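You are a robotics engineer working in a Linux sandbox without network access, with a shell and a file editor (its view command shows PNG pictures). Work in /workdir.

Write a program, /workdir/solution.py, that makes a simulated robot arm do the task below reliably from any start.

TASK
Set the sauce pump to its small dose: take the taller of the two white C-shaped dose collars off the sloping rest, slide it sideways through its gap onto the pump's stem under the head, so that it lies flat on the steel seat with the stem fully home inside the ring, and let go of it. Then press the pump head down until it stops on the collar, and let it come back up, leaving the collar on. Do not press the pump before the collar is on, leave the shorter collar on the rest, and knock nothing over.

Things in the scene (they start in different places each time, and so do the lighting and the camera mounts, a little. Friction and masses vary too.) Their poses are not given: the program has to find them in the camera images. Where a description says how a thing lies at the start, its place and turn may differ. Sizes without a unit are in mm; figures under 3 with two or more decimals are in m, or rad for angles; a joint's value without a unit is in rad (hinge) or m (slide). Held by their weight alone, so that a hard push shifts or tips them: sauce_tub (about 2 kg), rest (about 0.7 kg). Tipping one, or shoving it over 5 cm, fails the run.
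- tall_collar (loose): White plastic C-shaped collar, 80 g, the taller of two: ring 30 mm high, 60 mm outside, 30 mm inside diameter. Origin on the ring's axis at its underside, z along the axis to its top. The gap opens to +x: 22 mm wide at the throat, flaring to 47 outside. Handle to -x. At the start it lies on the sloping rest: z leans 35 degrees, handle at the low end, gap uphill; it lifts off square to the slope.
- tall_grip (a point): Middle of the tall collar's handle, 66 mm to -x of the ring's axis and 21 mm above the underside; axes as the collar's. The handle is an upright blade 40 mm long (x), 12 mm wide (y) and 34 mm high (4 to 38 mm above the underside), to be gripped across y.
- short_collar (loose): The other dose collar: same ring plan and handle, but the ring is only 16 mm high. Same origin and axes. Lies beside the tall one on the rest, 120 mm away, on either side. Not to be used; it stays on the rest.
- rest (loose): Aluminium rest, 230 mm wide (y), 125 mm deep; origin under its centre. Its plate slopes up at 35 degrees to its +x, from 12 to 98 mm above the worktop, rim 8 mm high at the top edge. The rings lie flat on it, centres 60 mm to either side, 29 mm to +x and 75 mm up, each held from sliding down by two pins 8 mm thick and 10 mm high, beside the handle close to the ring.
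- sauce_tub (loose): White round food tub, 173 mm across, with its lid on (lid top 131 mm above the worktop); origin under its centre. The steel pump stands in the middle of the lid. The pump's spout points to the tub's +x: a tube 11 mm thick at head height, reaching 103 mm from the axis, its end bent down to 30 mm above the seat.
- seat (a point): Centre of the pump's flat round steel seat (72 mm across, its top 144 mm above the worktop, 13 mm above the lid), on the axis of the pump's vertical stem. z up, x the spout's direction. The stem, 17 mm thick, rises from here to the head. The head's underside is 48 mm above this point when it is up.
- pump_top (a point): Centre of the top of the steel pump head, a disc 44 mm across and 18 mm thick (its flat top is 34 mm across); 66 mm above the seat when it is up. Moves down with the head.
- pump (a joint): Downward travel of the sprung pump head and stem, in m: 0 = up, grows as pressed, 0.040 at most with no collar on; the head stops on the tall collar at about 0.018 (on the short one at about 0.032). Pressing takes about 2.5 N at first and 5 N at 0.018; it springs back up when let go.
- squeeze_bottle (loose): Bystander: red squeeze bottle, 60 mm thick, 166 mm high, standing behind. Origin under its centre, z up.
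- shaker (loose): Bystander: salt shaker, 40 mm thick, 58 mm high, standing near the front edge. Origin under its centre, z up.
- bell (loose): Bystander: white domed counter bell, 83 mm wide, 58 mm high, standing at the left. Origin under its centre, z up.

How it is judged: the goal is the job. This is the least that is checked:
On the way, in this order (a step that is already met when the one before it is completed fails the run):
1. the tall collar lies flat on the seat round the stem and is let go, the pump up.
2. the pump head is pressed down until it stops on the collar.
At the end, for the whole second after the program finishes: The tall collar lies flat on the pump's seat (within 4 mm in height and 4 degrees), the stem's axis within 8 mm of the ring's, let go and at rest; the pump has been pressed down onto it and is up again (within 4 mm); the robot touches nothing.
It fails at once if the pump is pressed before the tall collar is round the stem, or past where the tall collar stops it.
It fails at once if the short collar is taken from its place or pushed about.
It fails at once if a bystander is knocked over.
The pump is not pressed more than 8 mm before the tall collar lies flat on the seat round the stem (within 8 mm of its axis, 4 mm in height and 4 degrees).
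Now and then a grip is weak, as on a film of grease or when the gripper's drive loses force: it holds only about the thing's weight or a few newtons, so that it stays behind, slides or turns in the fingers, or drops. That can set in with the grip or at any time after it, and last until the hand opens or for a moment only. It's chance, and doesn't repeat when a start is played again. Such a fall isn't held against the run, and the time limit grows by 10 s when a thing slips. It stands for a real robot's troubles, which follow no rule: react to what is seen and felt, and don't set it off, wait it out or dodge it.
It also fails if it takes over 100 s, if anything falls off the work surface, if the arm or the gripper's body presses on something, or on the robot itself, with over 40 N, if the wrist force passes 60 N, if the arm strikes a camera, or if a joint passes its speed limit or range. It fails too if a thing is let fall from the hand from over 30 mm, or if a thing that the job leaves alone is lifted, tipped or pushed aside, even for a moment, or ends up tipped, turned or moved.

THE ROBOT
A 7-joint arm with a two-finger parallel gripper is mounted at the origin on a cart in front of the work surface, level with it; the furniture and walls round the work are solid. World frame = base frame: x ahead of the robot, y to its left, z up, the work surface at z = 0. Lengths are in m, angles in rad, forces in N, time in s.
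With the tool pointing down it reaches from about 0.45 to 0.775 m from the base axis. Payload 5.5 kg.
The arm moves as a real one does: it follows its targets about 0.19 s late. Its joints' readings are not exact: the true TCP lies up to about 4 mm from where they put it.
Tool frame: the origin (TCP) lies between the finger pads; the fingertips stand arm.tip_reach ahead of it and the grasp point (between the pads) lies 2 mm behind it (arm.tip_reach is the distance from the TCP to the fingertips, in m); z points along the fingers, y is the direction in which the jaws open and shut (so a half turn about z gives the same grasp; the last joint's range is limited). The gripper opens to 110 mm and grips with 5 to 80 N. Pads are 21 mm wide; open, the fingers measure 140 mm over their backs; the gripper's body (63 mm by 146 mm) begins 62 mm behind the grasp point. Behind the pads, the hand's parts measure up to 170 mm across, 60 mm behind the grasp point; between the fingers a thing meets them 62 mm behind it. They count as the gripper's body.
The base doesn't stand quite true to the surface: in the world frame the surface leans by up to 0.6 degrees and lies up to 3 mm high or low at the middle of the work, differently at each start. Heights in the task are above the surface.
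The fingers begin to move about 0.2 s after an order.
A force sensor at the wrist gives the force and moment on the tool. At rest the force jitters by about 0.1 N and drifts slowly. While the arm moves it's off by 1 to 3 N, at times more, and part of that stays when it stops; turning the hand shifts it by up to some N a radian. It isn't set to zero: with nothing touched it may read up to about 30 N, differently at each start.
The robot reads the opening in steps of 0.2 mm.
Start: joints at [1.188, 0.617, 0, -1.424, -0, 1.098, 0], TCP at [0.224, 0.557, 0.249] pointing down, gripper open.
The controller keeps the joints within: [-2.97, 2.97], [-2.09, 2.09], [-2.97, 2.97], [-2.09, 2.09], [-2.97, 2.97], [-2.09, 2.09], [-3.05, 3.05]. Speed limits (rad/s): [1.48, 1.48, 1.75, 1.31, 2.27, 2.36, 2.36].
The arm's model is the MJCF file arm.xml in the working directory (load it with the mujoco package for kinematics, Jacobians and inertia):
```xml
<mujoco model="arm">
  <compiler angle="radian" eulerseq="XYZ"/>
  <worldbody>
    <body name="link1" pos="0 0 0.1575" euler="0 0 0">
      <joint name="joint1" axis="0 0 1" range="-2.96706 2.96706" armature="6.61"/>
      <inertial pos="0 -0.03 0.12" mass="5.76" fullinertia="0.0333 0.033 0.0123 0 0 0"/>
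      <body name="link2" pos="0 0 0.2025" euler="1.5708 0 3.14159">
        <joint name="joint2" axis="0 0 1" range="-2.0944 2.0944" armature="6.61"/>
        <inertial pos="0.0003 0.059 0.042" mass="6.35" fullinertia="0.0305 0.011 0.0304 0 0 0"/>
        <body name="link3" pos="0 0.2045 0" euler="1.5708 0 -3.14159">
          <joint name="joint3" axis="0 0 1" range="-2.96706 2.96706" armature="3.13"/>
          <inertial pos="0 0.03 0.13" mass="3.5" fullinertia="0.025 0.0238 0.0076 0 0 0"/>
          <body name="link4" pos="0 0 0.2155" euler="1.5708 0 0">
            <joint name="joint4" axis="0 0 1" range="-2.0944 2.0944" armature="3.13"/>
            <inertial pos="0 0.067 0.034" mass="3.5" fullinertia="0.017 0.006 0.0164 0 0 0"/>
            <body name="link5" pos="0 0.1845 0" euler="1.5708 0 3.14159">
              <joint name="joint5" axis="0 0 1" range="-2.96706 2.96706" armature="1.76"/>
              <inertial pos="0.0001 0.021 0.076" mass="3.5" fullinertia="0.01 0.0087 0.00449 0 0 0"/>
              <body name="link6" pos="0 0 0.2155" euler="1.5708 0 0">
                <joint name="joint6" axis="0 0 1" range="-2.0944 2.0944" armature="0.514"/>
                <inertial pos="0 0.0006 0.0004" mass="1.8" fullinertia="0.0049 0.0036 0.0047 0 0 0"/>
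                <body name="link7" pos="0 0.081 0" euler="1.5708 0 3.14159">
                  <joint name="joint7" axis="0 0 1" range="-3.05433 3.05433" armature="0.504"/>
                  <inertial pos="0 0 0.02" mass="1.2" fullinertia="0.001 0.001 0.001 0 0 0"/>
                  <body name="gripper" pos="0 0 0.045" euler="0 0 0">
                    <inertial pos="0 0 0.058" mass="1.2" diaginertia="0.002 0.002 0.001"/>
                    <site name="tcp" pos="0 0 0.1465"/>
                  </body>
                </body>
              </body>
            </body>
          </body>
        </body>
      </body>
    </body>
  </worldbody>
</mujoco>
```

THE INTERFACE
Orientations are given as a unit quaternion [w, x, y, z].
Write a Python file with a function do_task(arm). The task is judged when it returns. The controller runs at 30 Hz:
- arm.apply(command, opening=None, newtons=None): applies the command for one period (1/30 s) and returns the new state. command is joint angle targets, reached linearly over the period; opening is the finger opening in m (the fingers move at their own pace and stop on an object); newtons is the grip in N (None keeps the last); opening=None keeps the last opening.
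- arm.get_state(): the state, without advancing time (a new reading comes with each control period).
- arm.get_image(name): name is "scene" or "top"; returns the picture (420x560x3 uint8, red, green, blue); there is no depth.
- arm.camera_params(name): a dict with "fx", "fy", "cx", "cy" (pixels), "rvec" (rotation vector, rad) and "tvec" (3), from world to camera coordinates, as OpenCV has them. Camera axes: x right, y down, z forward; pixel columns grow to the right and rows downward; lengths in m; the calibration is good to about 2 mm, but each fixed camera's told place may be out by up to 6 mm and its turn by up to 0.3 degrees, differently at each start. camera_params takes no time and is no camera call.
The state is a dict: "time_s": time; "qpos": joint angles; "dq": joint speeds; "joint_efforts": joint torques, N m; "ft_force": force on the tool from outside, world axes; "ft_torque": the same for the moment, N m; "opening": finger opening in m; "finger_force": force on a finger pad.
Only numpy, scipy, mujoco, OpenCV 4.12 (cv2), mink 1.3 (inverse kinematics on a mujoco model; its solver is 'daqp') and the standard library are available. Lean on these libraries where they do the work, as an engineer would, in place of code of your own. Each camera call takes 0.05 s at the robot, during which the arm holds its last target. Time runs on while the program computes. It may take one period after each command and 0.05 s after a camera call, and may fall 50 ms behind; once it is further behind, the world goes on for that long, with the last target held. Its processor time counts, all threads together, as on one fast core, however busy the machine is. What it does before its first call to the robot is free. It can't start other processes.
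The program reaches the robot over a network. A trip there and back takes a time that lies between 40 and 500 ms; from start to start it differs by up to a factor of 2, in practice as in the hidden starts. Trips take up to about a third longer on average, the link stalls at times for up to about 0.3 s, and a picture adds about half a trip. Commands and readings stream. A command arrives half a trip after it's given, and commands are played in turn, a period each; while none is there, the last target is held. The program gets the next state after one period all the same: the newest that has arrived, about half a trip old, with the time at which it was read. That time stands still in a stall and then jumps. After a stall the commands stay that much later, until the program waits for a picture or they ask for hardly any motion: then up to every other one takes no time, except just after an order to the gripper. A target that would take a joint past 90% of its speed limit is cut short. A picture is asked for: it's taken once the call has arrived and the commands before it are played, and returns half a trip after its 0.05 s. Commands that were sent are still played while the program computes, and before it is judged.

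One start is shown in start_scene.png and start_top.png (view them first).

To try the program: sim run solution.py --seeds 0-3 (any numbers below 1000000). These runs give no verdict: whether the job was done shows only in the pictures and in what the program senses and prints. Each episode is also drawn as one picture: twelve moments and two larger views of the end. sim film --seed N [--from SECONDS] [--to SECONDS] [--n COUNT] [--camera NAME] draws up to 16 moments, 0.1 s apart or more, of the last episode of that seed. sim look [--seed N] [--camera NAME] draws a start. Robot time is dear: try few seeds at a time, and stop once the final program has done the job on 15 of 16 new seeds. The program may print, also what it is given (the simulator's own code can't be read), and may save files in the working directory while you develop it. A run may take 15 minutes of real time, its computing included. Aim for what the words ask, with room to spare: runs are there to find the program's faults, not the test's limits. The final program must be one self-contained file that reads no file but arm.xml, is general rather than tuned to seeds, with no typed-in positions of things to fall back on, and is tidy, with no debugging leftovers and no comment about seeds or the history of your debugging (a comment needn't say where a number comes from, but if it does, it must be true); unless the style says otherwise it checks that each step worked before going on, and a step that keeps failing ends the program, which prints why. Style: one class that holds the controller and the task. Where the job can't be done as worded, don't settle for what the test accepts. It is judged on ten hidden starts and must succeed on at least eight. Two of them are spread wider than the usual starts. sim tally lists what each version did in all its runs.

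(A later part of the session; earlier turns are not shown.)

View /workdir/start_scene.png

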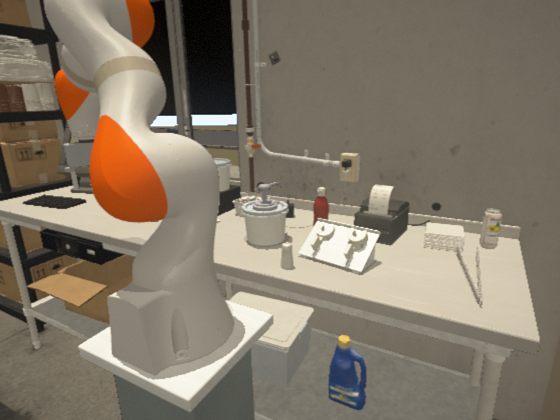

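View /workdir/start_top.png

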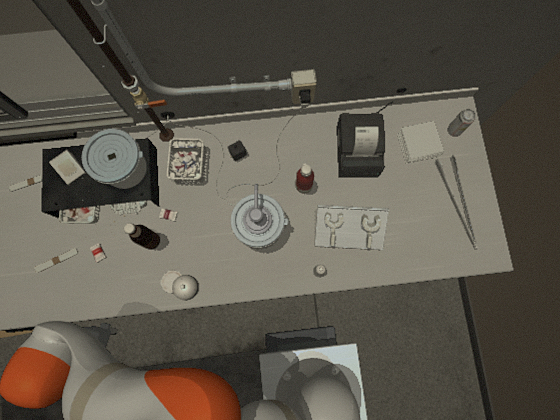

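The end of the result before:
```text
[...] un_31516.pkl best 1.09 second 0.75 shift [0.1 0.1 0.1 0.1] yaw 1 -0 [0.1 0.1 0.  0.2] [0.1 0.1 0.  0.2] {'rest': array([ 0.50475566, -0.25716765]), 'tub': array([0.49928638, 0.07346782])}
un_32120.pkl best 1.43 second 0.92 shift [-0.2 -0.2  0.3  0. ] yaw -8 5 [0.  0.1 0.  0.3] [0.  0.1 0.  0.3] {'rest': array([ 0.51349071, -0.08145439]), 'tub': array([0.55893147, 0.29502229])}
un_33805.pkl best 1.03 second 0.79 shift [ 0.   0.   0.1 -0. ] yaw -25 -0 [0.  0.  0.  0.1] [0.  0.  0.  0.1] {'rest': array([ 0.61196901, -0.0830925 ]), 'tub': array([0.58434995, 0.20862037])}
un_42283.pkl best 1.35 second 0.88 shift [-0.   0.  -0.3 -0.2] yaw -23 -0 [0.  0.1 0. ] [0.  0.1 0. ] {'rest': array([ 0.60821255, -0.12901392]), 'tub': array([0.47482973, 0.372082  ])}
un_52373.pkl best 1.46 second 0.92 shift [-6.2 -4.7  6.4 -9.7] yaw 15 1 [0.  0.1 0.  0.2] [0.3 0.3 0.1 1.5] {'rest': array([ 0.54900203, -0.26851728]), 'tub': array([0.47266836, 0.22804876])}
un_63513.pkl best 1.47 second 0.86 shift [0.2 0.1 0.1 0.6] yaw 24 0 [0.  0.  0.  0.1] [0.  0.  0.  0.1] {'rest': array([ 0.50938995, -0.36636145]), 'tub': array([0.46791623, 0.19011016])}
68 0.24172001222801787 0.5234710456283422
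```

```bash
cd /workdir && cat > /tmp/e.py <<'E'
import sys;sys.path.insert(0,'dev')
from ed import Ed
with Ed() as rep:
    rep('''        contact = contact or self.feel(at(-0.019, HOVER), 0.012, 1.5, zero)
        tries_at_throat = 0 if contact else 4
        for _ in range(tries_at_throat):
            contact = self.feel(at(-0.008, HOVER), 0.0035, 1.5, zero)
''','''        tries_at_throat = 0 if contact else 5
        for attempt in range(tries_at_throat):
            contact = (self.feel(at(-0.019, HOVER), 0.005 if attempt else 0.012, 1.5, zero)
                       or self.feel(at(-0.008, HOVER), 0.0035, 1.5, zero))
''')
    rep('''        shifts = [pose((x, y, 0)) for x, y in itertools.product(np.linspace(-0.024, 0.024, 25), repeat=2)]
        return max(shifts, key=lambda S: self.match(top, edges, S) + self.match(top, grooves, S) / 2) @ tub
''','''        steps = np.linspace(-0.024, 0.024, 25)
        best = max((pose((x, y, 0)) for x in steps for y in steps),
                   key=lambda shift: self.match(top, edges, shift) + self.match(top, grooves, shift) / 2)
        return best @ tub
''')
E
python /tmp/e.py; awk 'length>105' solution.py; cat > dev/t24.py <<'E'
from t21 import *
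np.set_printoptions(suppress=True,linewidth=220,legacy='1.25')
tiles=[]
for f,D in starts():
    t=S.PumpTask(Fake(D));rec=[];r0=t.refine
    fr=t.find_rest
    def g(a,b):
        t.refine=lambda p,m,s:(r:=r0(p,m,s),rec.append(r[1]))[0];fr(a,b);t.refine=r0
    t.find_rest=g;t.survey()
    n=len(rec)//2;A,B=np.array(rec[n-2:n]),np.array(rec[-2:])
    C=t.slot(t.standing('rest'),t.side)
    try:
        G=t.plan_pick(C);w=t.plan_fitting(G,.005);x='lean %.0f'%np.degrees(np.arctan2(-G[0,2],-G[2,2]))+(' yaw %.0f pitch %.0f'%(np.degrees(w.yaw),np.degrees(w.pitch)) if w else ' NOFIT')
    except RuntimeError as e: x=str(e)
    print(f[-12:],t.side,((A-B)*t.side).round(2),t.xy['rest'].round(2),round(np.degrees(t.yaw['rest'])),t.xy['tub'].round(2),x,t.data.body('bottle').xpos.round(2),t.data.body('shaker').xpos.round(2))
    t.put_rest(t.standing('rest'));tiles.append(draw(t,t.first['top'],['tall','short'],3,36))
tiles=tiles[20:68];cv2.imwrite('/tmp/a.png',np.vstack([np.hstack(tiles[i:i+8]) for i in range(0,48,8)]))
E
python dev/t24.py
```

View /tmp/a.png

```text
8_263274.pkl -1 [0.38 0.27] [ 0.58 -0.16] 0 [0.5  0.27] lean -0 yaw 95 pitch 0 [ 0.73 -0.05  0.  ] [ 0.37  0.15 -0.  ]
6_211041.pkl 1 [0.33 0.49] [ 0.45 -0.21] -9 [0.49 0.15] lean 36 yaw 91 pitch 6 [0.66 0.02 0.  ] [ 0.44 -0.03  0.  ]
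3_682716.pkl -1 [0.16 0.17] [ 0.56 -0.15] 1 [0.58 0.16] lean 5 yaw 89 pitch 0 [0.66 0.02 0.  ] [ 0.44 -0.02  0.  ]
6_872161.pkl -1 [0.21 0.44] [ 0.47 -0.19] -22 [0.57 0.11] lean 28 yaw 87 pitch 0 [ 0.74 -0.05  0.  ] [ 0.42 -0.04 -0.  ]
1_571069.pkl -1 [0.33 0.16] [ 0.48 -0.14] 22 [0.43 0.2 ] lean -0 yaw 94 pitch 0 [ 0.69 -0.03  0.  ] [0.41 0.03 0.  ]
1_226824.pkl -1 [0.36 0.16] [ 0.59 -0.18] 15 [0.52 0.27] lean -0 yaw 95 pitch 0 [ 0.7  -0.06  0.  ] [0.45 0.11 0.  ]
6_362708.pkl -1 [0.22 0.25] [ 0.55 -0.32] -16 [0.47 0.24] lean -0 yaw 95 pitch 0 [ 0.68 -0.06  0.  ] [ 0.46  0.07 -0.  ]
26_84217.pkl 1 [0.45 0.23] [ 0.6  -0.24] 2 [0.56 0.18] lean -0 yaw 90 pitch 0 [ 0.67 -0.03  0.  ] [0.45 0.08 0.  ]
1_544029.pkl -1 [0.43 0.25] [ 0.48 -0.13] 2 [0.55 0.23] lean 25 yaw 92 pitch 0 [ 0.75 -0.1   0.  ] [0.45 0.05 0.  ]
7_337880.pkl -1 [0.16 0.26] [ 0.55 -0.32] -21 [0.55 0.26] lean -0 yaw 93 pitch 0 [ 0.75 -0.1   0.  ] [ 0.48 -0.06 -0.  ]
8_442338.pkl 1 [0.21 0.46] [ 0.58 -0.23] -1 [0.46 0.08] lean 5 yaw 88 pitch 0 [ 0.71 -0.04  0.  ] [ 0.4  -0.07 -0.  ]
9_836361.pkl 1 [0.25 0.21] [ 0.56 -0.22] 1 [0.52 0.16] lean 10 yaw 90 pitch 0 [ 0.73 -0.08  0.  ] [ 0.44 -0.06 -0.  ]
2_586255.pkl -1 [0.31 0.27] [ 0.52 -0.18] 18 [0.49 0.27] lean -0 yaw 95 pitch 0 [ 0.71 -0.05  0.  ] [ 0.44  0.11 -0.  ]
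0_739813.pkl 1 [0.31 0.32] [ 0.49 -0.33] -14 [0.55 0.26] lean 15 yaw 93 pitch 0 [ 0.68 -0.08  0.  ] [0.49 0.1  0.  ]
8_230208.pkl 1 [0.43 0.36] [ 0.48 -0.08] 18 [0.6  0.14] lean 38 yaw 87 pitch 9 [ 0.66 -0.04  0.  ] [0.4  0.07 0.  ]
5_467803.pkl 1 [0.28 0.43] [ 0.51 -0.29] -26 [0.52 0.16] lean 10 yaw 90 pitch 0 [ 0.71 -0.06  0.  ] [ 0.37  0.15 -0.  ]
0_360529.pkl 1 [0.4  0.28] [ 0.46 -0.16] 15 [0.57 0.18] lean 40 yaw 90 pitch 11 [ 0.66 -0.07  0.  ] [ 0.37  0.11 -0.  ]
7_435019.pkl 1 [0.34 0.26] [ 0.56 -0.28] 7 [0.59 0.15] lean -0 yaw 89 pitch 0 [ 0.64 -0.11  0.  ] [ 0.42  0.04 -0.  ]
9_379999.pkl 1 [0.31 0.03] [ 0.52 -0.23] 5 [0.52 0.15] lean 20 yaw 90 pitch 0 [ 0.68 -0.1   0.  ] [ 0.43 -0.02 -0.  ]
1_431478.pkl 1 [0.28 0.12] [ 0.55 -0.09] 26 [0.54 0.16] lean 20 yaw 91 pitch 0 [0.65 0.04 0.  ] [0.42 0.04 0.  ]
8_937781.pkl -1 [0.23 0.23] [ 0.52 -0.29] -7 [0.55 0.24] lean -0 yaw 92 pitch 0 [ 0.71 -0.1   0.  ] [ 0.46  0.06 -0.  ]
8_727743.pkl -1 [0.24 0.3 ] [ 0.51 -0.09] 19 [0.58 0.21] lean 10 yaw 91 pitch 0 [ 0.68 -0.05  0.  ] [0.47 0.09 0.  ]
5_378964.pkl -1 [0.29 0.16] [ 0.57 -0.17] 22 [0.48 0.13] lean -0 yaw 90 pitch 0 [0.67 0.01 0.  ] [ 0.48 -0.03  0.  ]
0_126342.pkl 1 [0.45 0.28] [ 0.56 -0.15] 8 [0.59 0.18] lean 15 yaw 90 pitch 0 [ 0.7 -0.1  0. ] [0.43 0.13 0.  ]
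8_459798.pkl -1 [0.15 0.23] [ 0.5  -0.08] -23 [0.48 0.24] lean 32 yaw 94 pitch 0 [ 0.65 -0.1   0.  ] [0.62 0.11 0.  ]
7_155081.pkl 1 [0.45 0.2 ] [ 0.53 -0.13] 7 [0.48 0.14] lean 25 yaw 90 pitch 0 [ 0.71 -0.03  0.  ] [ 0.43  0.02 -0.  ]
3_523120.pkl -1 [-0.02  0.19] [ 0.59 -0.24] 17 [0.57 0.24] lean -0 yaw 92 pitch 0 [ 0.68 -0.04  0.  ] [ 0.45  0.02 -0.  ]
3_410428.pkl 1 [0.19 0.46] [ 0.58 -0.18] -25 [0.49 0.12] lean -0 yaw 89 pitch 0 [ 0.68 -0.01  0.  ] [0.43 0.01 0.  ]
4_439102.pkl 1 [0.09 0.08] [ 0.42 -0.13] 9 [0.45 0.14] lean 48 NOFIT [ 0.64 -0.05  0.  ] [0.37 0.03 0.  ]
8_790665.pkl -1 [0.34 0.34] [ 0.59 -0.26] 4 [0.52 0.1 ] lean -0 yaw 88 pitch 0 [ 0.76 -0.12  0.  ] [ 0.38  0.13 -0.  ]
7_319188.pkl -1 [0.17 0.24] [ 0.47 -0.25] -27 [0.58 0.21] lean 20 yaw 91 pitch 0 [0.65 0.01 0.  ] [0.49 0.11 0.  ]
5_267757.pkl 1 [0.53 0.5 ] [ 0.53 -0.12] 27 [0.53 0.17] lean 25 yaw 90 pitch 0 [ 0.74 -0.06  0.  ] [ 0.45  0.02 -0.  ]
3_697330.pkl -1 [0.4  0.29] [ 0.56 -0.33] -5 [0.53 0.18] lean -0 yaw 90 pitch 0 [ 0.68 -0.01  0.  ] [ 0.43  0.08 -0.  ]
0_222580.pkl 1 [0.44 0.28] [ 0.46 -0.13] -36 [0.47 0.22] lean 28 yaw 93 pitch 0 [ 0.67 -0.07  0.  ] [0.39 0.12 0.  ]
2_480912.pkl 1 [0.38 0.39] [ 0.59 -0.16] -2 [0.55 0.22] lean 5 yaw 92 pitch 0 [ 0.74 -0.1   0.  ] [ 0.46  0.09 -0.  ]
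0_689388.pkl -1 [0.22 0.22] [ 0.55 -0.21] 13 [0.57 0.16] lean -0 yaw 89 pitch 0 [ 0.68 -0.01  0.  ] [ 0.41  0.04 -0.  ]
20_10173.pkl 1 [0.25 0.15] [ 0.56 -0.25] 21 [0.52 0.19] lean -0 yaw 91 pitch 0 [ 0.64 -0.09  0.  ] [0.4  0.12 0.  ]
1_850940.pkl -1 [0.35 0.38] [ 0.58 -0.22] 10 [0.58 0.11] lean -0 yaw 87 pitch 0 [ 0.73 -0.1   0.  ] [ 0.39 -0.06 -0.  ]
963_3146.pkl 1 [0.39 0.36] [ 0.6  -0.29] 1 [0.56 0.04] lean -0 yaw 85 pitch 0 [ 0.71 -0.11  0.  ] [ 0.45  0.1  -0.  ]
1_145036.pkl 1 [0.25 0.29] [ 0.55 -0.22] -5 [0.48 0.06] lean 15 yaw 87 pitch 0 [0.63 0.41 0.  ] [ 0.39 -0.04 -0.  ]
08_15575.pkl -1 [0.16 0.29] [ 0.6  -0.17] 3 [0.6  0.15] lean -0 yaw 88 pitch 0 [ 0.75 -0.07  0.  ] [ 0.52  0.45 -0.  ]
8_157679.pkl 1 [0.29 0.41] [ 0.57 -0.28] -30 [0.51 0.23] lean -0 yaw 94 pitch 0 [ 0.68 -0.01  0.  ] [0.39 0.13 0.  ]
9_328148.pkl 1 [0.53 0.23] [ 0.49 -0.24] 8 [0.46 0.11] lean 25 yaw 90 pitch 0 [ 0.64 -0.09  0.  ] [ 0.4  -0.07 -0.  ]
1_541004.pkl -1 [0.23 0.31] [ 0.49 -0.12] -5 [0.53 0.22] lean 28 yaw 92 pitch 0 [ 0.7  -0.11  0.  ] [0.49 0.09 0.  ]
96_50569.pkl -1 [0.26 0.42] [ 0.54 -0.28] -15 [0.53 0.08] lean -0 yaw 86 pitch 0 [ 0.74 -0.07  0.  ] [ 0.43 -0.05  0.  ]
7_651230.pkl -1 [0.29 0.21] [ 0.56 -0.08] 0 [0.58 0.18] lean 15 yaw 90 pitch 0 [ 0.71 -0.09  0.  ] [0.39 0.04 0.  ]
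3_732534.pkl -1 [0.27 0.3 ] [ 0.57 -0.19] -14 [0.52 0.23] lean 5 yaw 93 pitch 0 [ 0.72 -0.05  0.  ] [0.48 0.02 0.  ]
2_200411.pkl 1 [0.32 0.31] [ 0.48 -0.2 ] -3 [0.53 0.23] lean 30 yaw 92 pitch 0 [ 0.68 -0.09  0.  ] [ 0.45 -0.04  0.  ]
32_47870.pkl -1 [0.26 0.38] [ 0.55 -0.34] -2 [0.58 0.19] lean -0 yaw 90 pitch 0 [ 0.67 -0.03  0.  ] [ 0.71 -0.31  0.  ]
2_699364.pkl 1 [0.19 0.34] [ 0.48 -0.15] -20 [0.6  0.24] lean 28 yaw 92 pitch 0 [ 0.7  -0.04  0.  ] [0.48 0.08 0.  ]
un_01599.pkl 1 [0.26 0.25] [ 0.55 -0.36] -7 [0.56 0.25] lean -0 yaw 92 pitch 0 [ 0.65 -0.13  0.  ] [0.44 0.13 0.  ]
un_03514.pkl 1 [0.37 0.42] [ 0.54 -0.37] -26 [0.6  0.14] lean -0 yaw 88 pitch 0 [ 0.73 -0.09  0.  ] [ 0.49 -0.05  0.  ]
un_11584.pkl 1 [0.33 0.23] [ 0.47 -0.23] 5 [0.47 0.27] lean 32 yaw 95 pitch 0 [0.64 0.05 0.  ] [0.41 0.07 0.  ]
un_14832.pkl -1 [0.32 0.17] [ 0.56 -0.23] 6 [0.52 0.15] lean -0 yaw 91 pitch 0 [ 0.7  -0.04  0.  ] [ 0.47 -0.07  0.  ]
un_16083.pkl 1 [0.49 0.37] [ 0.53 -0.22] 10 [0.54 0.28] lean 15 yaw 94 pitch 0 [ 0.63 -0.15  0.  ] [ 0.42  0.03 -0.  ]
un_19552.pkl -1 [0.28 0.34] [ 0.49 -0.14] 11 [0.48 0.19] lean 15 yaw 93 pitch 0 [ 0.74 -0.07  0.  ] [ 0.46  0.06 -0.  ]
un_24364.pkl -1 [0.32 0.34] [ 0.53 -0.2 ] -23 [0.58 0.21] lean 15 yaw 92 pitch 0 [ 0.71 -0.11  0.  ] [ 0.41 -0.05  0.  ]
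un_30823.pkl -1 [0.3  0.19] [ 0.53 -0.12] -3 [0.43 0.12] lean 20 yaw 92 pitch 0 [0.64 0.03 0.  ] [ 0.43 -0.01 -0.  ]
un_31516.pkl -1 [0.6  0.53] [ 0.5  -0.26] 5 [0.5  0.07] lean -0 yaw 87 pitch 0 [ 0.7  -0.05  0.  ] [0.61 0.54 0.  ]
un_32120.pkl -1 [0.   0.18] [ 0.51 -0.08] 4 [0.56 0.3 ] lean 20 yaw 95 pitch 0 [ 0.74 -0.11  0.  ] [0.41 0.06 0.  ]
un_33805.pkl 1 [0.26 0.22] [ 0.61 -0.08] -4 [0.58 0.21] lean -0 yaw 91 pitch 0 [ 0.76 -0.11  0.  ] [0.44 0.03 0.  ]
un_34038.pkl -1 [0.04 0.33] [ 0.49 -0.26] -43 [0.45 0.24] lean 20 yaw 95 pitch 0 [ 0.69 -0.08  0.  ] [0.46 0.09 0.  ]
un_42283.pkl -1 [0.23 0.27] [ 0.61 -0.13] 6 [0.47 0.37] lean -0 yaw 99 pitch 0 [ 0.75 -0.04  0.  ] [ 0.39 -0.07  0.  ]
un_52373.pkl -1 [0.2  0.34] [ 0.55 -0.27] -21 [0.47 0.23] lean -0 yaw 94 pitch 0 [ 0.67 -0.07  0.  ] [ 0.48  0.08 -0.  ]
un_63513.pkl -1 [0.28 0.2 ] [ 0.51 -0.37] 15 [0.47 0.19] lean -0 yaw 92 pitch 0 [ 0.66 -0.1   0.  ] [ 0.44  0.01 -0.  ]
un_73407.pkl -1 [0.16 0.42] [ 0.53 -0.21] -31 [0.55 0.14] lean 15 yaw 88 pitch 0 [ 0.73 -0.07  0.  ] [ 0.48 -0.    0.  ]
un_92972.pkl -1 [0.13 0.35] [ 0.45 -0.27] -36 [0.59 0.21] lean 25 yaw 91 pitch 0 [0.65 0.02 0.  ] [ 0.39  0.11 -0.  ]
un_99442.pkl 1 [0.46 0.31] [ 0.51 -0.29] -7 [0.55 0.26] lean 15 yaw 94 pitch 0 [ 0.68 -0.08  0.  ] [ 0.39  0.12 -0.  ]
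```

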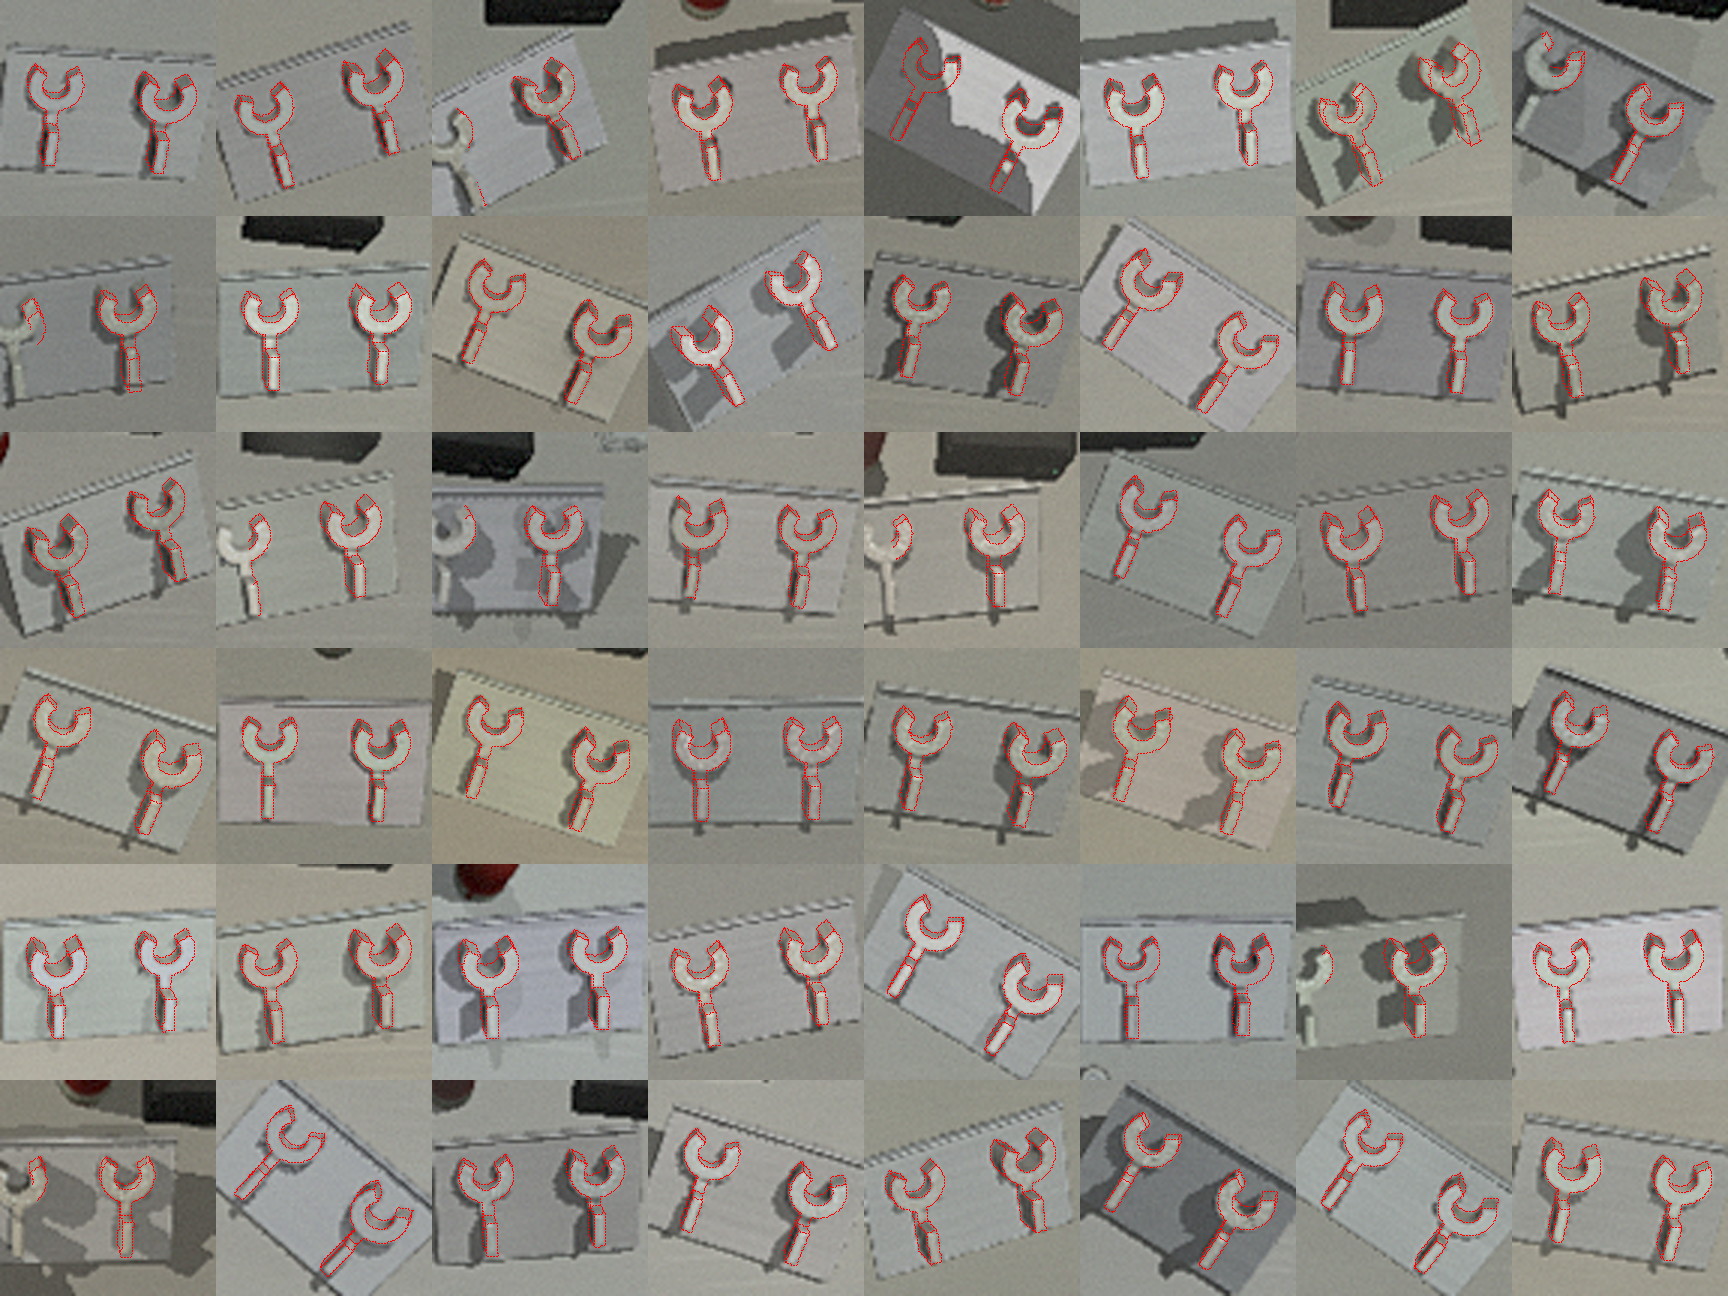

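```bash
cd /workdir && cat > dev/t25.py <<'E'
from t21 import *
from pv import fld
rows=[]
for f,D in starts():
    if not any(k in f for k in sys.argv[1:]): continue
    t=S.PumpTask(Fake(D));t.survey();t.put_rest(t.standing('rest'));top,scene=t.first.values();G=['rest','tall','short']
    print(f,t.estimate.round(4))
    rows.append(np.hstack([draw(t,top,G,6,45),fld(t,top,[],6,45) if 0 else draw(t,scene,G,6,45),draw(t,scene,['tub'],6,45)]))
cv2.imwrite('/tmp/a.png',np.vstack(rows))
E
python dev/t25.py 439102 523120 32120; ls data | grep cap_ | tail -30 | cat -n | grep -e 439102 -e 523120 -e 459798
```

View /tmp/a.png

```text
data/cap_1799225447.023_523120.pkl [ 6.000e-04  5.000e-04 -1.200e-03 -5.000e-04  9.000e-04 -3.000e-04
 -1.000e-04  8.000e-04  1.300e-03 -1.100e-03  2.000e-04 -4.000e-04
  0.000e+00  0.000e+00 -0.000e+00  0.000e+00 -0.000e+00  0.000e+00
 -0.000e+00 -1.000e-04 -3.500e-03 -2.000e-04  5.883e-01 -2.376e-01
  5.744e-01  2.434e-01]
data/cap_1799225465.664_439102.pkl [ 1.800e-03 -1.100e-03 -6.000e-04  1.400e-03  1.900e-03 -1.900e-03
 -2.000e-03  5.000e-04  1.000e-04  5.000e-04 -1.000e-03  2.800e-03
 -0.000e+00  0.000e+00  0.000e+00  0.000e+00 -0.000e+00  0.000e+00
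  0.000e+00  1.000e-04  8.000e-03 -6.000e-04  4.206e-01 -1.304e-01
  4.493e-01  1.379e-01]
data/run_32120.pkl [-8.000e-04  6.000e-04  1.000e-04 -6.000e-04 -9.000e-04 -3.000e-04
  1.000e-03 -9.000e-04 -2.000e-04  1.300e-03  1.100e-03  7.000e-04
 -0.000e+00  0.000e+00  0.000e+00  0.000e+00  0.000e+00  0.000e+00
  0.000e+00  3.000e-04  3.100e-03 -3.000e-04  5.135e-01 -8.150e-02
  5.589e-01  2.950e-01]
     5	cap_1799225445.188_459798.pkl
     7	cap_1799225447.023_523120.pkl
     9	cap_1799225465.664_439102.pkl
```

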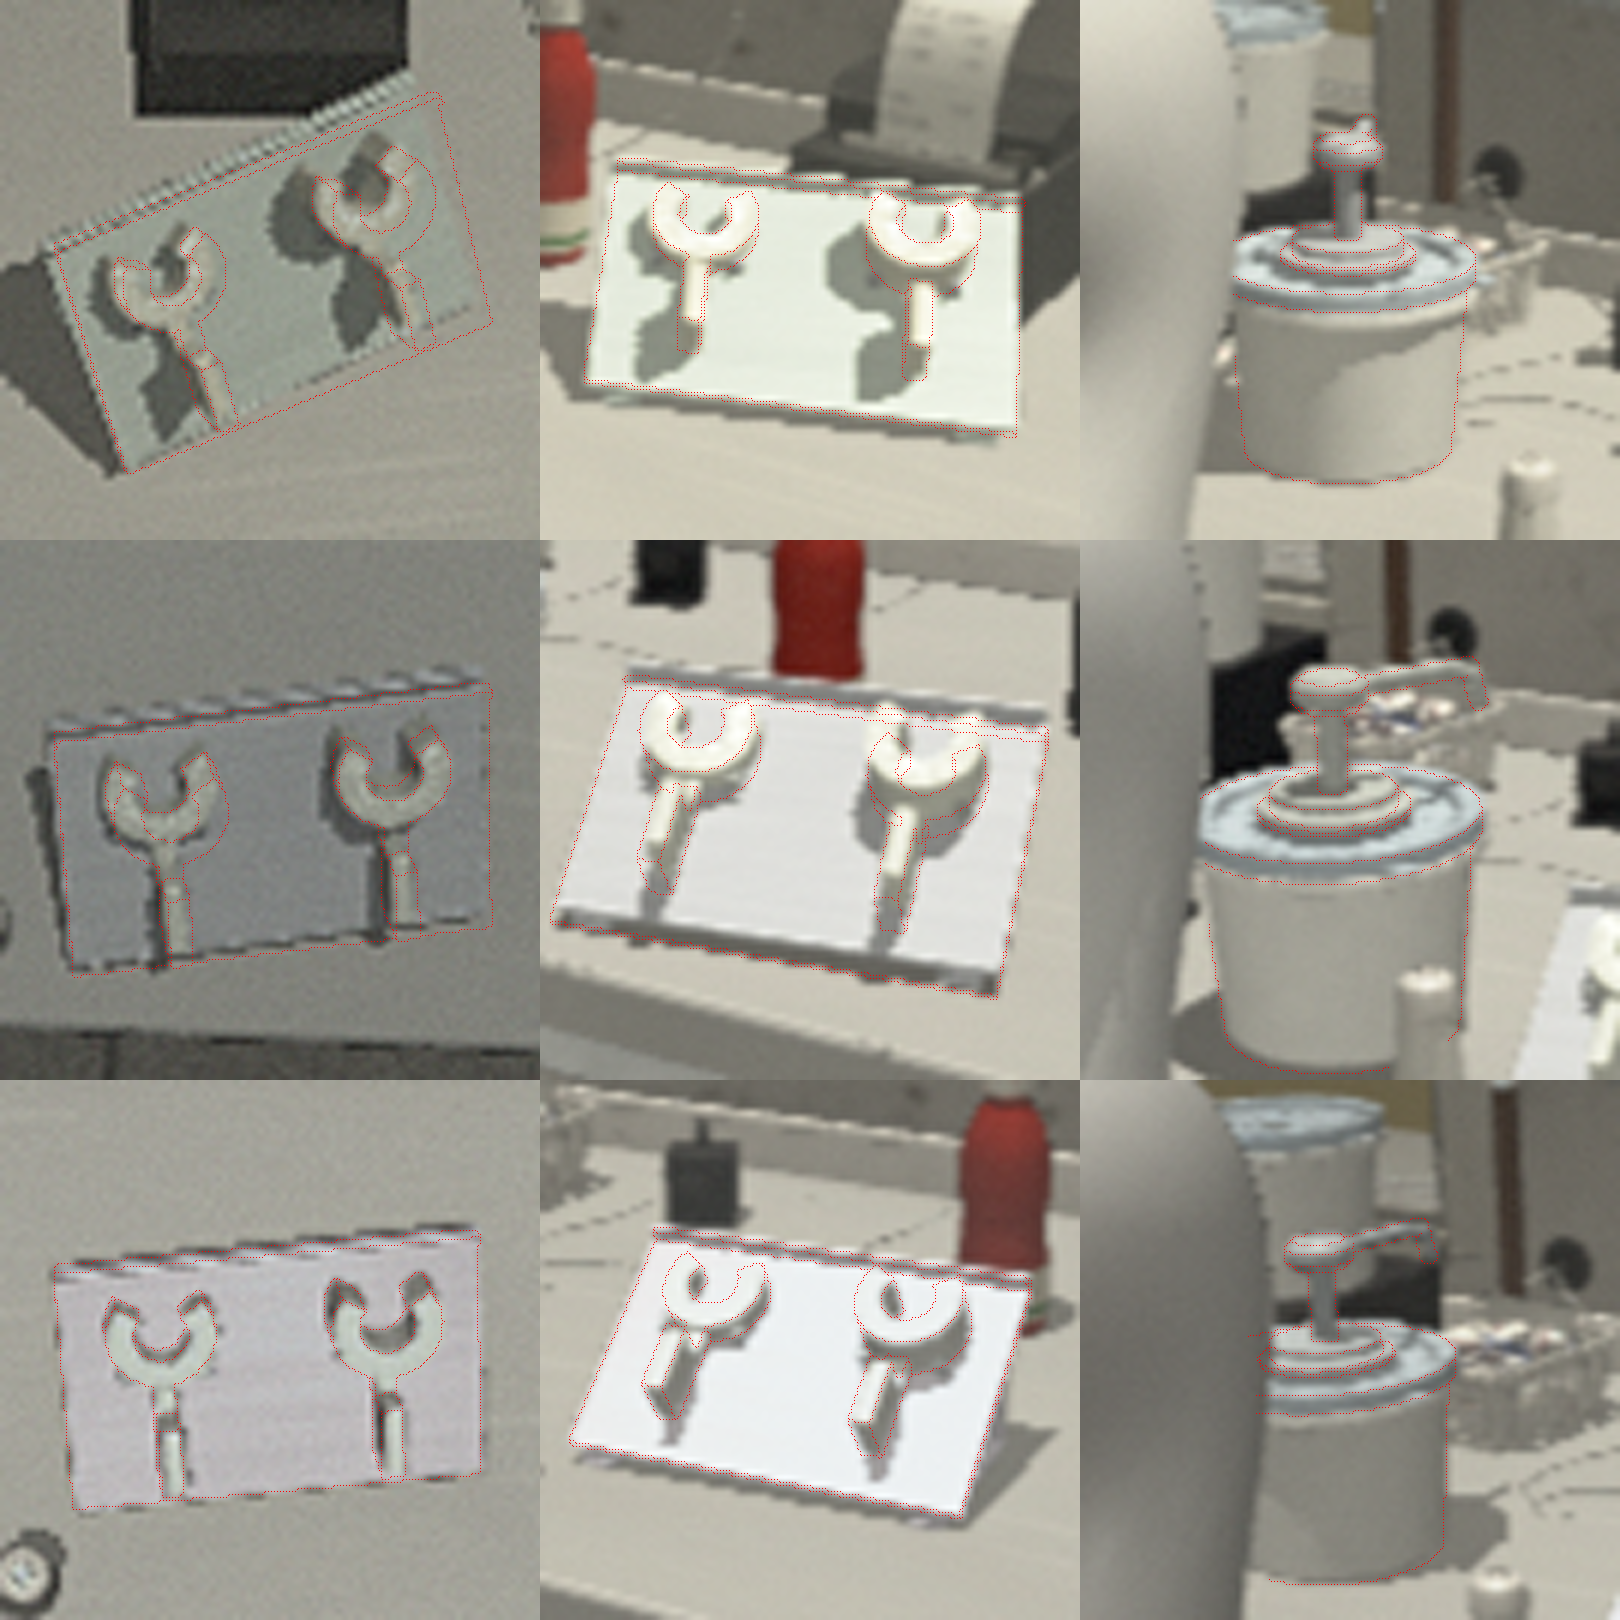

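```bash
cd /workdir && cp solution.py dev/prev.py && cat > /tmp/e.py <<'E'
import sys;sys.path.insert(0,'dev')
from ed import Ed
with Ed() as rep:
    a=open('solution.py').read()
    old=a[a.index('    def find_rest(self'):a.index('    def follow_tub(')]
    rep(old,'''    def find_rest(self, top, scene):
        """Find the rest, and tell the collars apart by where their upper edges lie."""
        groups, views = ["rest", "tall", "short"], (top, scene)
        frames = [pose(MIDDLE, yaw * Z) for yaw in np.radians(np.arange(-75, 76, 5))]
        rough = self.search(top, groups, self.put_rest, frames, self.within_reach(top, 0.07))[0][1]
        fits = []
        for self.side in (1, -1):
            T = self.align_rest(views, self.align_rest(views, rough, 6, 1.5), 1.5, 0.5)
            score = 0;dbg=[]
            for view in views:
                offset, whole = self.slide(view, self.edges(view.camera, groups), 7)
                edges = self.edges(view.camera, ["tall", "short"])
                upper = transform(np.linalg.inv(self.slot(T, 0)), edges.points)[:, 2] > 0.012
                tops = self.weighed(edges.points[upper], edges.weights[upper])
                dbg+=[whole,self.refine([(view, tops)], self.across(view, offset), 2)[1]]
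                score += dbg[-1]+whole
            fits.append((score, self.side, T,dbg))
        score, self.side, T,_ = max(fits, key=lambda fit: fit[0]);self.dbg=[f[3] for f in fits]
        if score < 4 * MATCH:
            raise RuntimeError("the rest is not to be seen")
        self.put_rest(T)
        self.xy["rest"][:], self.yaw["rest"] = T[:2, 3], heading(T[:3, 0])

    def align_rest(self, views, rest, span, step):
        """Turn the rest by the angle (in degrees) that suits both pictures; place it by the first."""
        self.put_rest(rest)
        edges = [self.edges(view.camera, ["rest", "tall", "short"]) for view in views]
        fits = []
        for yaw in np.radians(np.arange(-span, span + step / 2, step)):
            turn = turn_about(rest[:3, 3], yaw * Z)
            turned = [self.weighed(transform(turn, e.points), e.weights) for e in edges]
            motions, scores = zip(*(self.slide(*pair, 7) for pair in zip(views, turned)))
            fits.append((sum(scores), shifted(turn @ rest, motions[0][:3, 3] * (1, 1, 0))))
        rest = max(fits, key=lambda fit: fit[0])[1]
        self.put_rest(rest)
        return rest

''')
E
python /tmp/e.py; cat > dev/t26.py <<'E'
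from t21 import *
import prev
np.set_printoptions(suppress=True,linewidth=220,legacy='1.25')
for f,D in starts():
    o=prev.PumpTask(Fake(D));t0=time.process_time();o.survey();d0=time.process_time()-t0
    t=S.PumpTask(Fake(D));t0=time.process_time();t.survey();dt=time.process_time()-t0
    d=np.array(t.dbg);res=lambda t:np.round([np.abs(t.project(s.camera,S.transform(s.frame(),s.anchor))-s.pixel).max() for s in t.sightings],1)
    print(f[-12:],t.side*o.side,d[0 if t.side>0 else 1].round(2),((d[0]-d[1])*t.side).round(2),'shift',((t.estimate-o.estimate)[22:24]*1000).round(1),'dyaw %.1f'%np.degrees(t.yaw['rest']-o.yaw['rest']),res(t),'%.1f %.1f'%(d0,dt))
E
python dev/t26.py
```

```text
8_263274.pkl 1 [0.88 1.12 0.96 0.73] [-0.02  0.37  0.16  0.27] shift [ 0.3 -0.1] dyaw 0.9 [0.1 0.2 0.  0.4] 4.9 5.0
6_211041.pkl 1 [0.76 0.98 0.94 0.93] [-0.04  0.34  0.17  0.37] shift [-0.1 -0.1] dyaw -0.6 [0.1 0.1 0.  0.1] 4.3 5.4
3_682716.pkl 1 [0.95 0.81 1.01 0.67] [0.11 0.28 0.15 0.21] shift [-0.3  0. ] dyaw 0.3 [0.1 0.1 0.1 0.5] 4.0 5.5
6_872161.pkl 1 [0.58 0.98 0.99 0.88] [-0.04  0.32  0.15  0.39] shift [-0.1 -0.1] dyaw -0.2 [0.1 0.1 0.  0.1] 3.9 4.9
1_571069.pkl 1 [0.83 0.89 1.07 0.65] [0.1  0.33 0.15 0.15] shift [-0.3 -0. ] dyaw -0.1 [0.  0.1 0.  0.2] 3.8 4.7
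1_226824.pkl 1 [0.73 0.86 1.05 0.75] [0.07 0.3  0.17 0.18] shift [-0.3  0.1] dyaw 0.1 [0.1 0.1 0.  0.3] 3.8 5.6
6_362708.pkl 1 [0.8  0.81 1.07 0.75] [-0.01  0.28  0.13  0.29] shift [ 0.6 -0.1] dyaw 0.6 [0.  0.  0.  0.1] 4.6 5.4
26_84217.pkl 1 [0.85 1.1  0.93 0.7 ] [0.05 0.44 0.07 0.26] shift [-0.4 -0.4] dyaw -0.3 [0.  0.1 0.  0.3] 4.9 5.6
1_544029.pkl 1 [0.73 0.98 1.1  0.8 ] [0.19 0.34 0.16 0.28] shift [-0.3 -0.2] dyaw -0.4 [0.  0.  0.  0.3] 4.9 5.8
7_337880.pkl 1 [0.85 0.75 1.08 0.67] [0.05 0.18 0.1  0.22] shift [-0.5 -0.3] dyaw -1.0 [0.  0.1 0.  0.1] 4.8 6.2
8_442338.pkl 1 [0.82 0.77 0.77 0.84] [0.14 0.34 0.15 0.33] shift [-0.2 -0.1] dyaw -0.2 [0.  0.1 0.  0.3] 4.5 5.6
9_836361.pkl 1 [0.81 0.83 0.95 0.8 ] [-0.01  0.24  0.16  0.28] shift [0.7 0.3] dyaw -0.2 [0.1 0.1 0.1 0.4] 4.0 5.8
2_586255.pkl 1 [0.8  0.96 1.06 0.75] [0.2  0.43 0.17 0.16] shift [-0.1  0. ] dyaw 0.1 [0.  0.1 0.  0.2] 4.1 5.9
0_739813.pkl 1 [0.81 0.78 1.09 0.72] [0.04 0.29 0.12 0.26] shift [ 0.3 -0.3] dyaw -0.3 [0.  0.1 0.  0.2] 4.3 6.3
8_230208.pkl 1 [0.98 1.12 1.11 0.92] [0.23 0.42 0.18 0.33] shift [-0.2  0.1] dyaw 0.3 [0.  0.  0.  0.2] 4.2 5.3
5_467803.pkl 1 [0.91 0.95 0.98 0.89] [-0.02  0.25  0.17  0.44] shift [ 1.  -0.2] dyaw -0.6 [0.  0.1 0.  0.3] 4.3 5.9
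0_360529.pkl 1 [0.7  1.06 0.98 0.89] [-0.01  0.42  0.1   0.31] shift [ 0.2 -0. ] dyaw -0.1 [0.1 0.1 0.  0.2] 4.5 5.4
7_435019.pkl 1 [0.74 0.8  0.89 0.82] [-0.02  0.32  0.09  0.25] shift [-0.2  0.4] dyaw -0.4 [0.  0.  0.  0.1] 4.4 5.8
9_379999.pkl 1 [0.77 0.93 0.99 0.7 ] [0.19 0.46 0.13 0.21] shift [2.1 0.7] dyaw 2.6 [0.1 0.1 0.  0.2] 4.3 5.6
1_431478.pkl 1 [0.91 0.86 1.08 0.68] [0.11 0.27 0.15 0.09] shift [0.3 0. ] dyaw -0.2 [0.1 0.2 0.  0.3] 3.6 5.0
8_937781.pkl 1 [0.7  0.81 1.05 0.79] [0.04 0.3  0.15 0.28] shift [-0.1 -0. ] dyaw 0.5 [0.  0.1 0.  0.2] 4.2 5.5
8_727743.pkl 1 [0.62 0.92 1.07 0.82] [0.1  0.32 0.17 0.25] shift [-0.  -0.2] dyaw 0.6 [0.1 0.1 0.  0.1] 4.1 5.2
5_378964.pkl 1 [0.82 0.77 1.04 0.68] [0.13 0.29 0.18 0.17] shift [-0.1 -0.1] dyaw 0.1 [0.1 0.1 0.  0.2] 4.4 5.4
0_126342.pkl 1 [0.91 0.96 1.02 0.87] [0.16 0.33 0.14 0.32] shift [-0.1 -0.2] dyaw 0.1 [0.  0.1 0.  0.1] 4.1 5.1
8_459798.pkl 1 [0.99 0.47 0.82 0.52] [0.11 0.11 0.07 0.2 ] shift [-0.3 -0.6] dyaw -0.7 [0.  0.  0.  0.1] 4.3 5.5
7_155081.pkl 1 [1.03 0.86 1.07 0.85] [0.17 0.2  0.16 0.3 ] shift [-0.1  0.2] dyaw 0.1 [0.  0.1 0.  0.2] 4.0 5.5
3_523120.pkl 1 [0.73 0.92 1.   0.78] [0.14 0.31 0.18 0.29] shift [6.4 3.7] dyaw 3.5 [0.  0.  0.  0.1] 4.3 5.8
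3_410428.pkl 1 [1.03 1.07 0.84 0.84] [0.1  0.19 0.16 0.46] shift [-0.4  0.2] dyaw 0.5 [0.  0.  0.  0.1] 4.1 5.0
4_439102.pkl -1 [0.75 0.93 0.96 0.87] [0.06 0.37 0.18 0.3 ] shift [10.   2.6] dyaw 1.0 [0.1 0.1 0.  0.1] 4.1 5.4
8_790665.pkl 1 [0.79 1.23 0.91 0.79] [-0.03  0.58  0.08  0.31] shift [-0.   0.2] dyaw 0.1 [0.  0.1 0.  0.3] 3.8 4.7
7_319188.pkl 1 [0.84 0.74 1.02 0.69] [0.03 0.16 0.12 0.2 ] shift [-0.3 -0.2] dyaw -0.2 [0.1 0.1 0.  0.1] 3.8 6.0
5_267757.pkl 1 [0.77 1.21 1.04 1.14] [0.19 0.51 0.22 0.43] shift [-0.3  0. ] dyaw 0.7 [0.1 0.1 0.  0.3] 4.1 6.2
3_697330.pkl 1 [0.74 0.96 0.88 0.84] [0.05 0.36 0.16 0.33] shift [0. 0.] dyaw 0.4 [0.  0.  0.  0.1] 4.4 6.3
0_222580.pkl 1 [0.83 0.83 1.07 0.84] [0.11 0.25 0.19 0.37] shift [-0.2 -0.1] dyaw -0.5 [0.1 0.2 0.1 0.5] 4.6 5.5
2_480912.pkl 1 [0.86 1.17 1.01 0.97] [-0.04  0.38  0.18  0.38] shift [-0.1 -0. ] dyaw -0.2 [0.  0.1 0.  0.2] 4.5 5.6
0_689388.pkl 1 [0.78 0.78 0.92 0.83] [-0.01  0.27  0.12  0.23] shift [-4.  -1.7] dyaw -0.3 [0.1 0.2 0.  0.4] 4.0 5.8
20_10173.pkl 1 [0.82 0.72 0.98 0.67] [0.11 0.27 0.12 0.11] shift [0.4 0. ] dyaw -0.4 [0.  0.  0.  0.1] 4.1 5.4
1_850940.pkl 1 [0.69 1.04 1.01 0.79] [0.09 0.51 0.19 0.25] shift [ 0.2 -0.2] dyaw 0.6 [0.1 0.1 0.  0.2] 4.6 6.1
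963_3146.pkl 1 [0.98 1.04 0.92 1.  ] [0.18 0.41 0.19 0.43] shift [0.5 0.1] dyaw 0.2 [0.1 0.1 0.  0.1] 3.9 5.2
1_145036.pkl 1 [0.74 0.7  1.02 0.7 ] [0.02 0.24 0.13 0.21] shift [0.2 0.1] dyaw -0.1 [0.1 0.1 0.  0.1] 4.0 5.8
08_15575.pkl 1 [0.73 0.85 0.88 0.82] [-0.04  0.27  0.1   0.28] shift [0.2 0.3] dyaw -0.0 [0.1 0.1 0.  0.3] 3.8 5.2
8_157679.pkl 1 [0.77 0.83 1.02 0.83] [0.06 0.28 0.17 0.38] shift [-0.5 -0. ] dyaw -0.4 [0.1 0.1 0.  0.1] 4.1 4.7
9_328148.pkl 1 [0.66 1.06 0.99 0.8 ] [0.05 0.54 0.17 0.25] shift [-0.2  0.2] dyaw -0.4 [0.  0.  0.  0.1] 3.7 5.6
1_541004.pkl 1 [0.74 0.83 0.83 0.73] [-0.03  0.24  0.11  0.29] shift [-0.5 -0.2] dyaw -1.0 [0.  0.1 0.  0.1] 3.9 6.3
96_50569.pkl 1 [0.9  0.87 1.03 0.85] [0.11 0.26 0.15 0.43] shift [0.1 0.1] dyaw -0.0 [0.  0.  0.  0.1] 4.3 5.6
7_651230.pkl 1 [0.94 0.89 1.12 0.74] [0.09 0.29 0.17 0.27] shift [0.5 0.4] dyaw 0.5 [0.  0.  0.  0.1] 4.2 5.0
3_732534.pkl 1 [0.76 0.82 1.13 0.77] [0.12 0.27 0.13 0.29] shift [-0.3  0. ] dyaw -0.3 [0.  0.  0.  0.3] 4.9 5.6
2_200411.pkl 1 [0.8  0.86 0.93 0.79] [0.06 0.33 0.18 0.27] shift [ 0.  -0.1] dyaw -0.3 [0.1 0.1 0.  0.2] 4.2 5.7
32_47870.pkl 1 [0.81 0.88 0.91 0.94] [0.04 0.31 0.17 0.38] shift [ 0.  -0.1] dyaw -0.0 [0.  0.  0.  0.1] 5.0 5.8
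2_699364.pkl 1 [0.69 0.71 0.85 0.68] [-0.05  0.18  0.13  0.34] shift [0.3 0.1] dyaw -0.3 [0.  0.  0.  0.1] 5.0 5.4
un_01599.pkl 1 [0.6  0.89 1.03 0.75] [-0.03  0.35  0.15  0.21] shift [ 0.3 -0. ] dyaw 0.8 [0.  0.  0.  0.2] 4.4 5.0
un_03514.pkl 1 [0.97 0.94 0.96 0.88] [0.15 0.32 0.15 0.46] shift [ 0.3 -0. ] dyaw 0.3 [0.1 0.1 0.1 0.4] 4.0 5.5
un_11584.pkl 1 [0.95 0.94 1.03 0.7 ] [0.2  0.4  0.13 0.23] shift [-0.3 -0. ] dyaw 0.2 [0.  0.1 0.  0.1] 3.9 5.0
un_14832.pkl 1 [0.81 0.85 0.99 0.67] [-0.    0.26  0.08  0.19] shift [ 0.1 -0. ] dyaw 0.2 [0.1 0.1 0.  0.1] 3.8 5.1
un_16083.pkl 1 [0.93 1.09 1.06 0.95] [0.22 0.45 0.2  0.42] shift [0.4 0.1] dyaw 0.3 [0.  0.  0.  0.2] 4.6 5.7
un_19552.pkl 1 [0.71 0.92 1.02 0.81] [0.03 0.38 0.16 0.3 ] shift [0.3 0.3] dyaw 0.2 [0.  0.1 0.  0.1] 4.4 5.3
un_24364.pkl 1 [0.95 1.06 0.96 0.85] [0.08 0.28 0.15 0.36] shift [0.1 0.1] dyaw -0.2 [0.  0.1 0.  0.1] 4.3 5.6
un_30823.pkl 1 [0.85 0.78 1.15 0.66] [0.11 0.25 0.13 0.19] shift [-0.2 -0. ] dyaw 0.1 [0.  0.  0.  0.2] 4.5 5.3
un_31516.pkl 1 [1.02 1.11 0.99 1.04] [0.22 0.53 0.19 0.5 ] shift [0.3 0.2] dyaw 0.5 [0.1 0.1 0.  0.3] 4.1 5.2
un_32120.pkl 1 [0.89 0.62 1.11 0.65] [ 0.09 -0.02  0.11  0.2 ] shift [-0.3 -0.3] dyaw 0.5 [0.  0.  0.  0.2] 4.5 5.1
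un_33805.pkl 1 [0.94 0.93 0.86 0.65] [0.12 0.27 0.14 0.25] shift [-0.1  0.3] dyaw 1.2 [0.  0.  0.  0.1] 3.7 5.2
un_34038.pkl 1 [0.84 0.68 0.95 0.86] [-0.05  0.07  0.18  0.34] shift [-0.9 -0.3] dyaw 0.6 [0.1 0.1 0.  0.2] 4.6 6.1
un_42283.pkl 1 [0.87 0.92 0.93 0.76] [-0.01  0.22  0.14  0.27] shift [-0.  0.] dyaw -0.7 [0.  0.1 0. ] 4.1 5.4
un_52373.pkl 1 [0.81 0.95 0.93 0.81] [-0.04  0.21  0.13  0.32] shift [ 0.5 -0. ] dyaw -0.2 [0.  0.1 0.  0.3] 3.6 5.7
un_63513.pkl 1 [0.65 0.77 1.04 0.69] [0.1  0.25 0.15 0.21] shift [ 0.2 -0. ] dyaw -0.1 [0.  0.  0.  0.1] 4.3 5.3
un_73407.pkl 1 [1.03 1.13 0.85 0.84] [0.06 0.24 0.14 0.4 ] shift [ 0.2 -0.1] dyaw -0.4 [0.  0.1 0.  0.4] 4.2 5.3
un_92972.pkl 1 [0.92 0.83 1.01 0.83] [0.12 0.19 0.13 0.34] shift [ 0.2 -0.2] dyaw 0.1 [0.1 0.1 0.  0.3] 3.9 6.1
un_99442.pkl 1 [0.82 1.08 1.01 0.93] [0.03 0.48 0.2  0.37] shift [-0.2 -0. ] dyaw -0.2 [0.1 0.1 0.  0.3] 3.9 5.2
```

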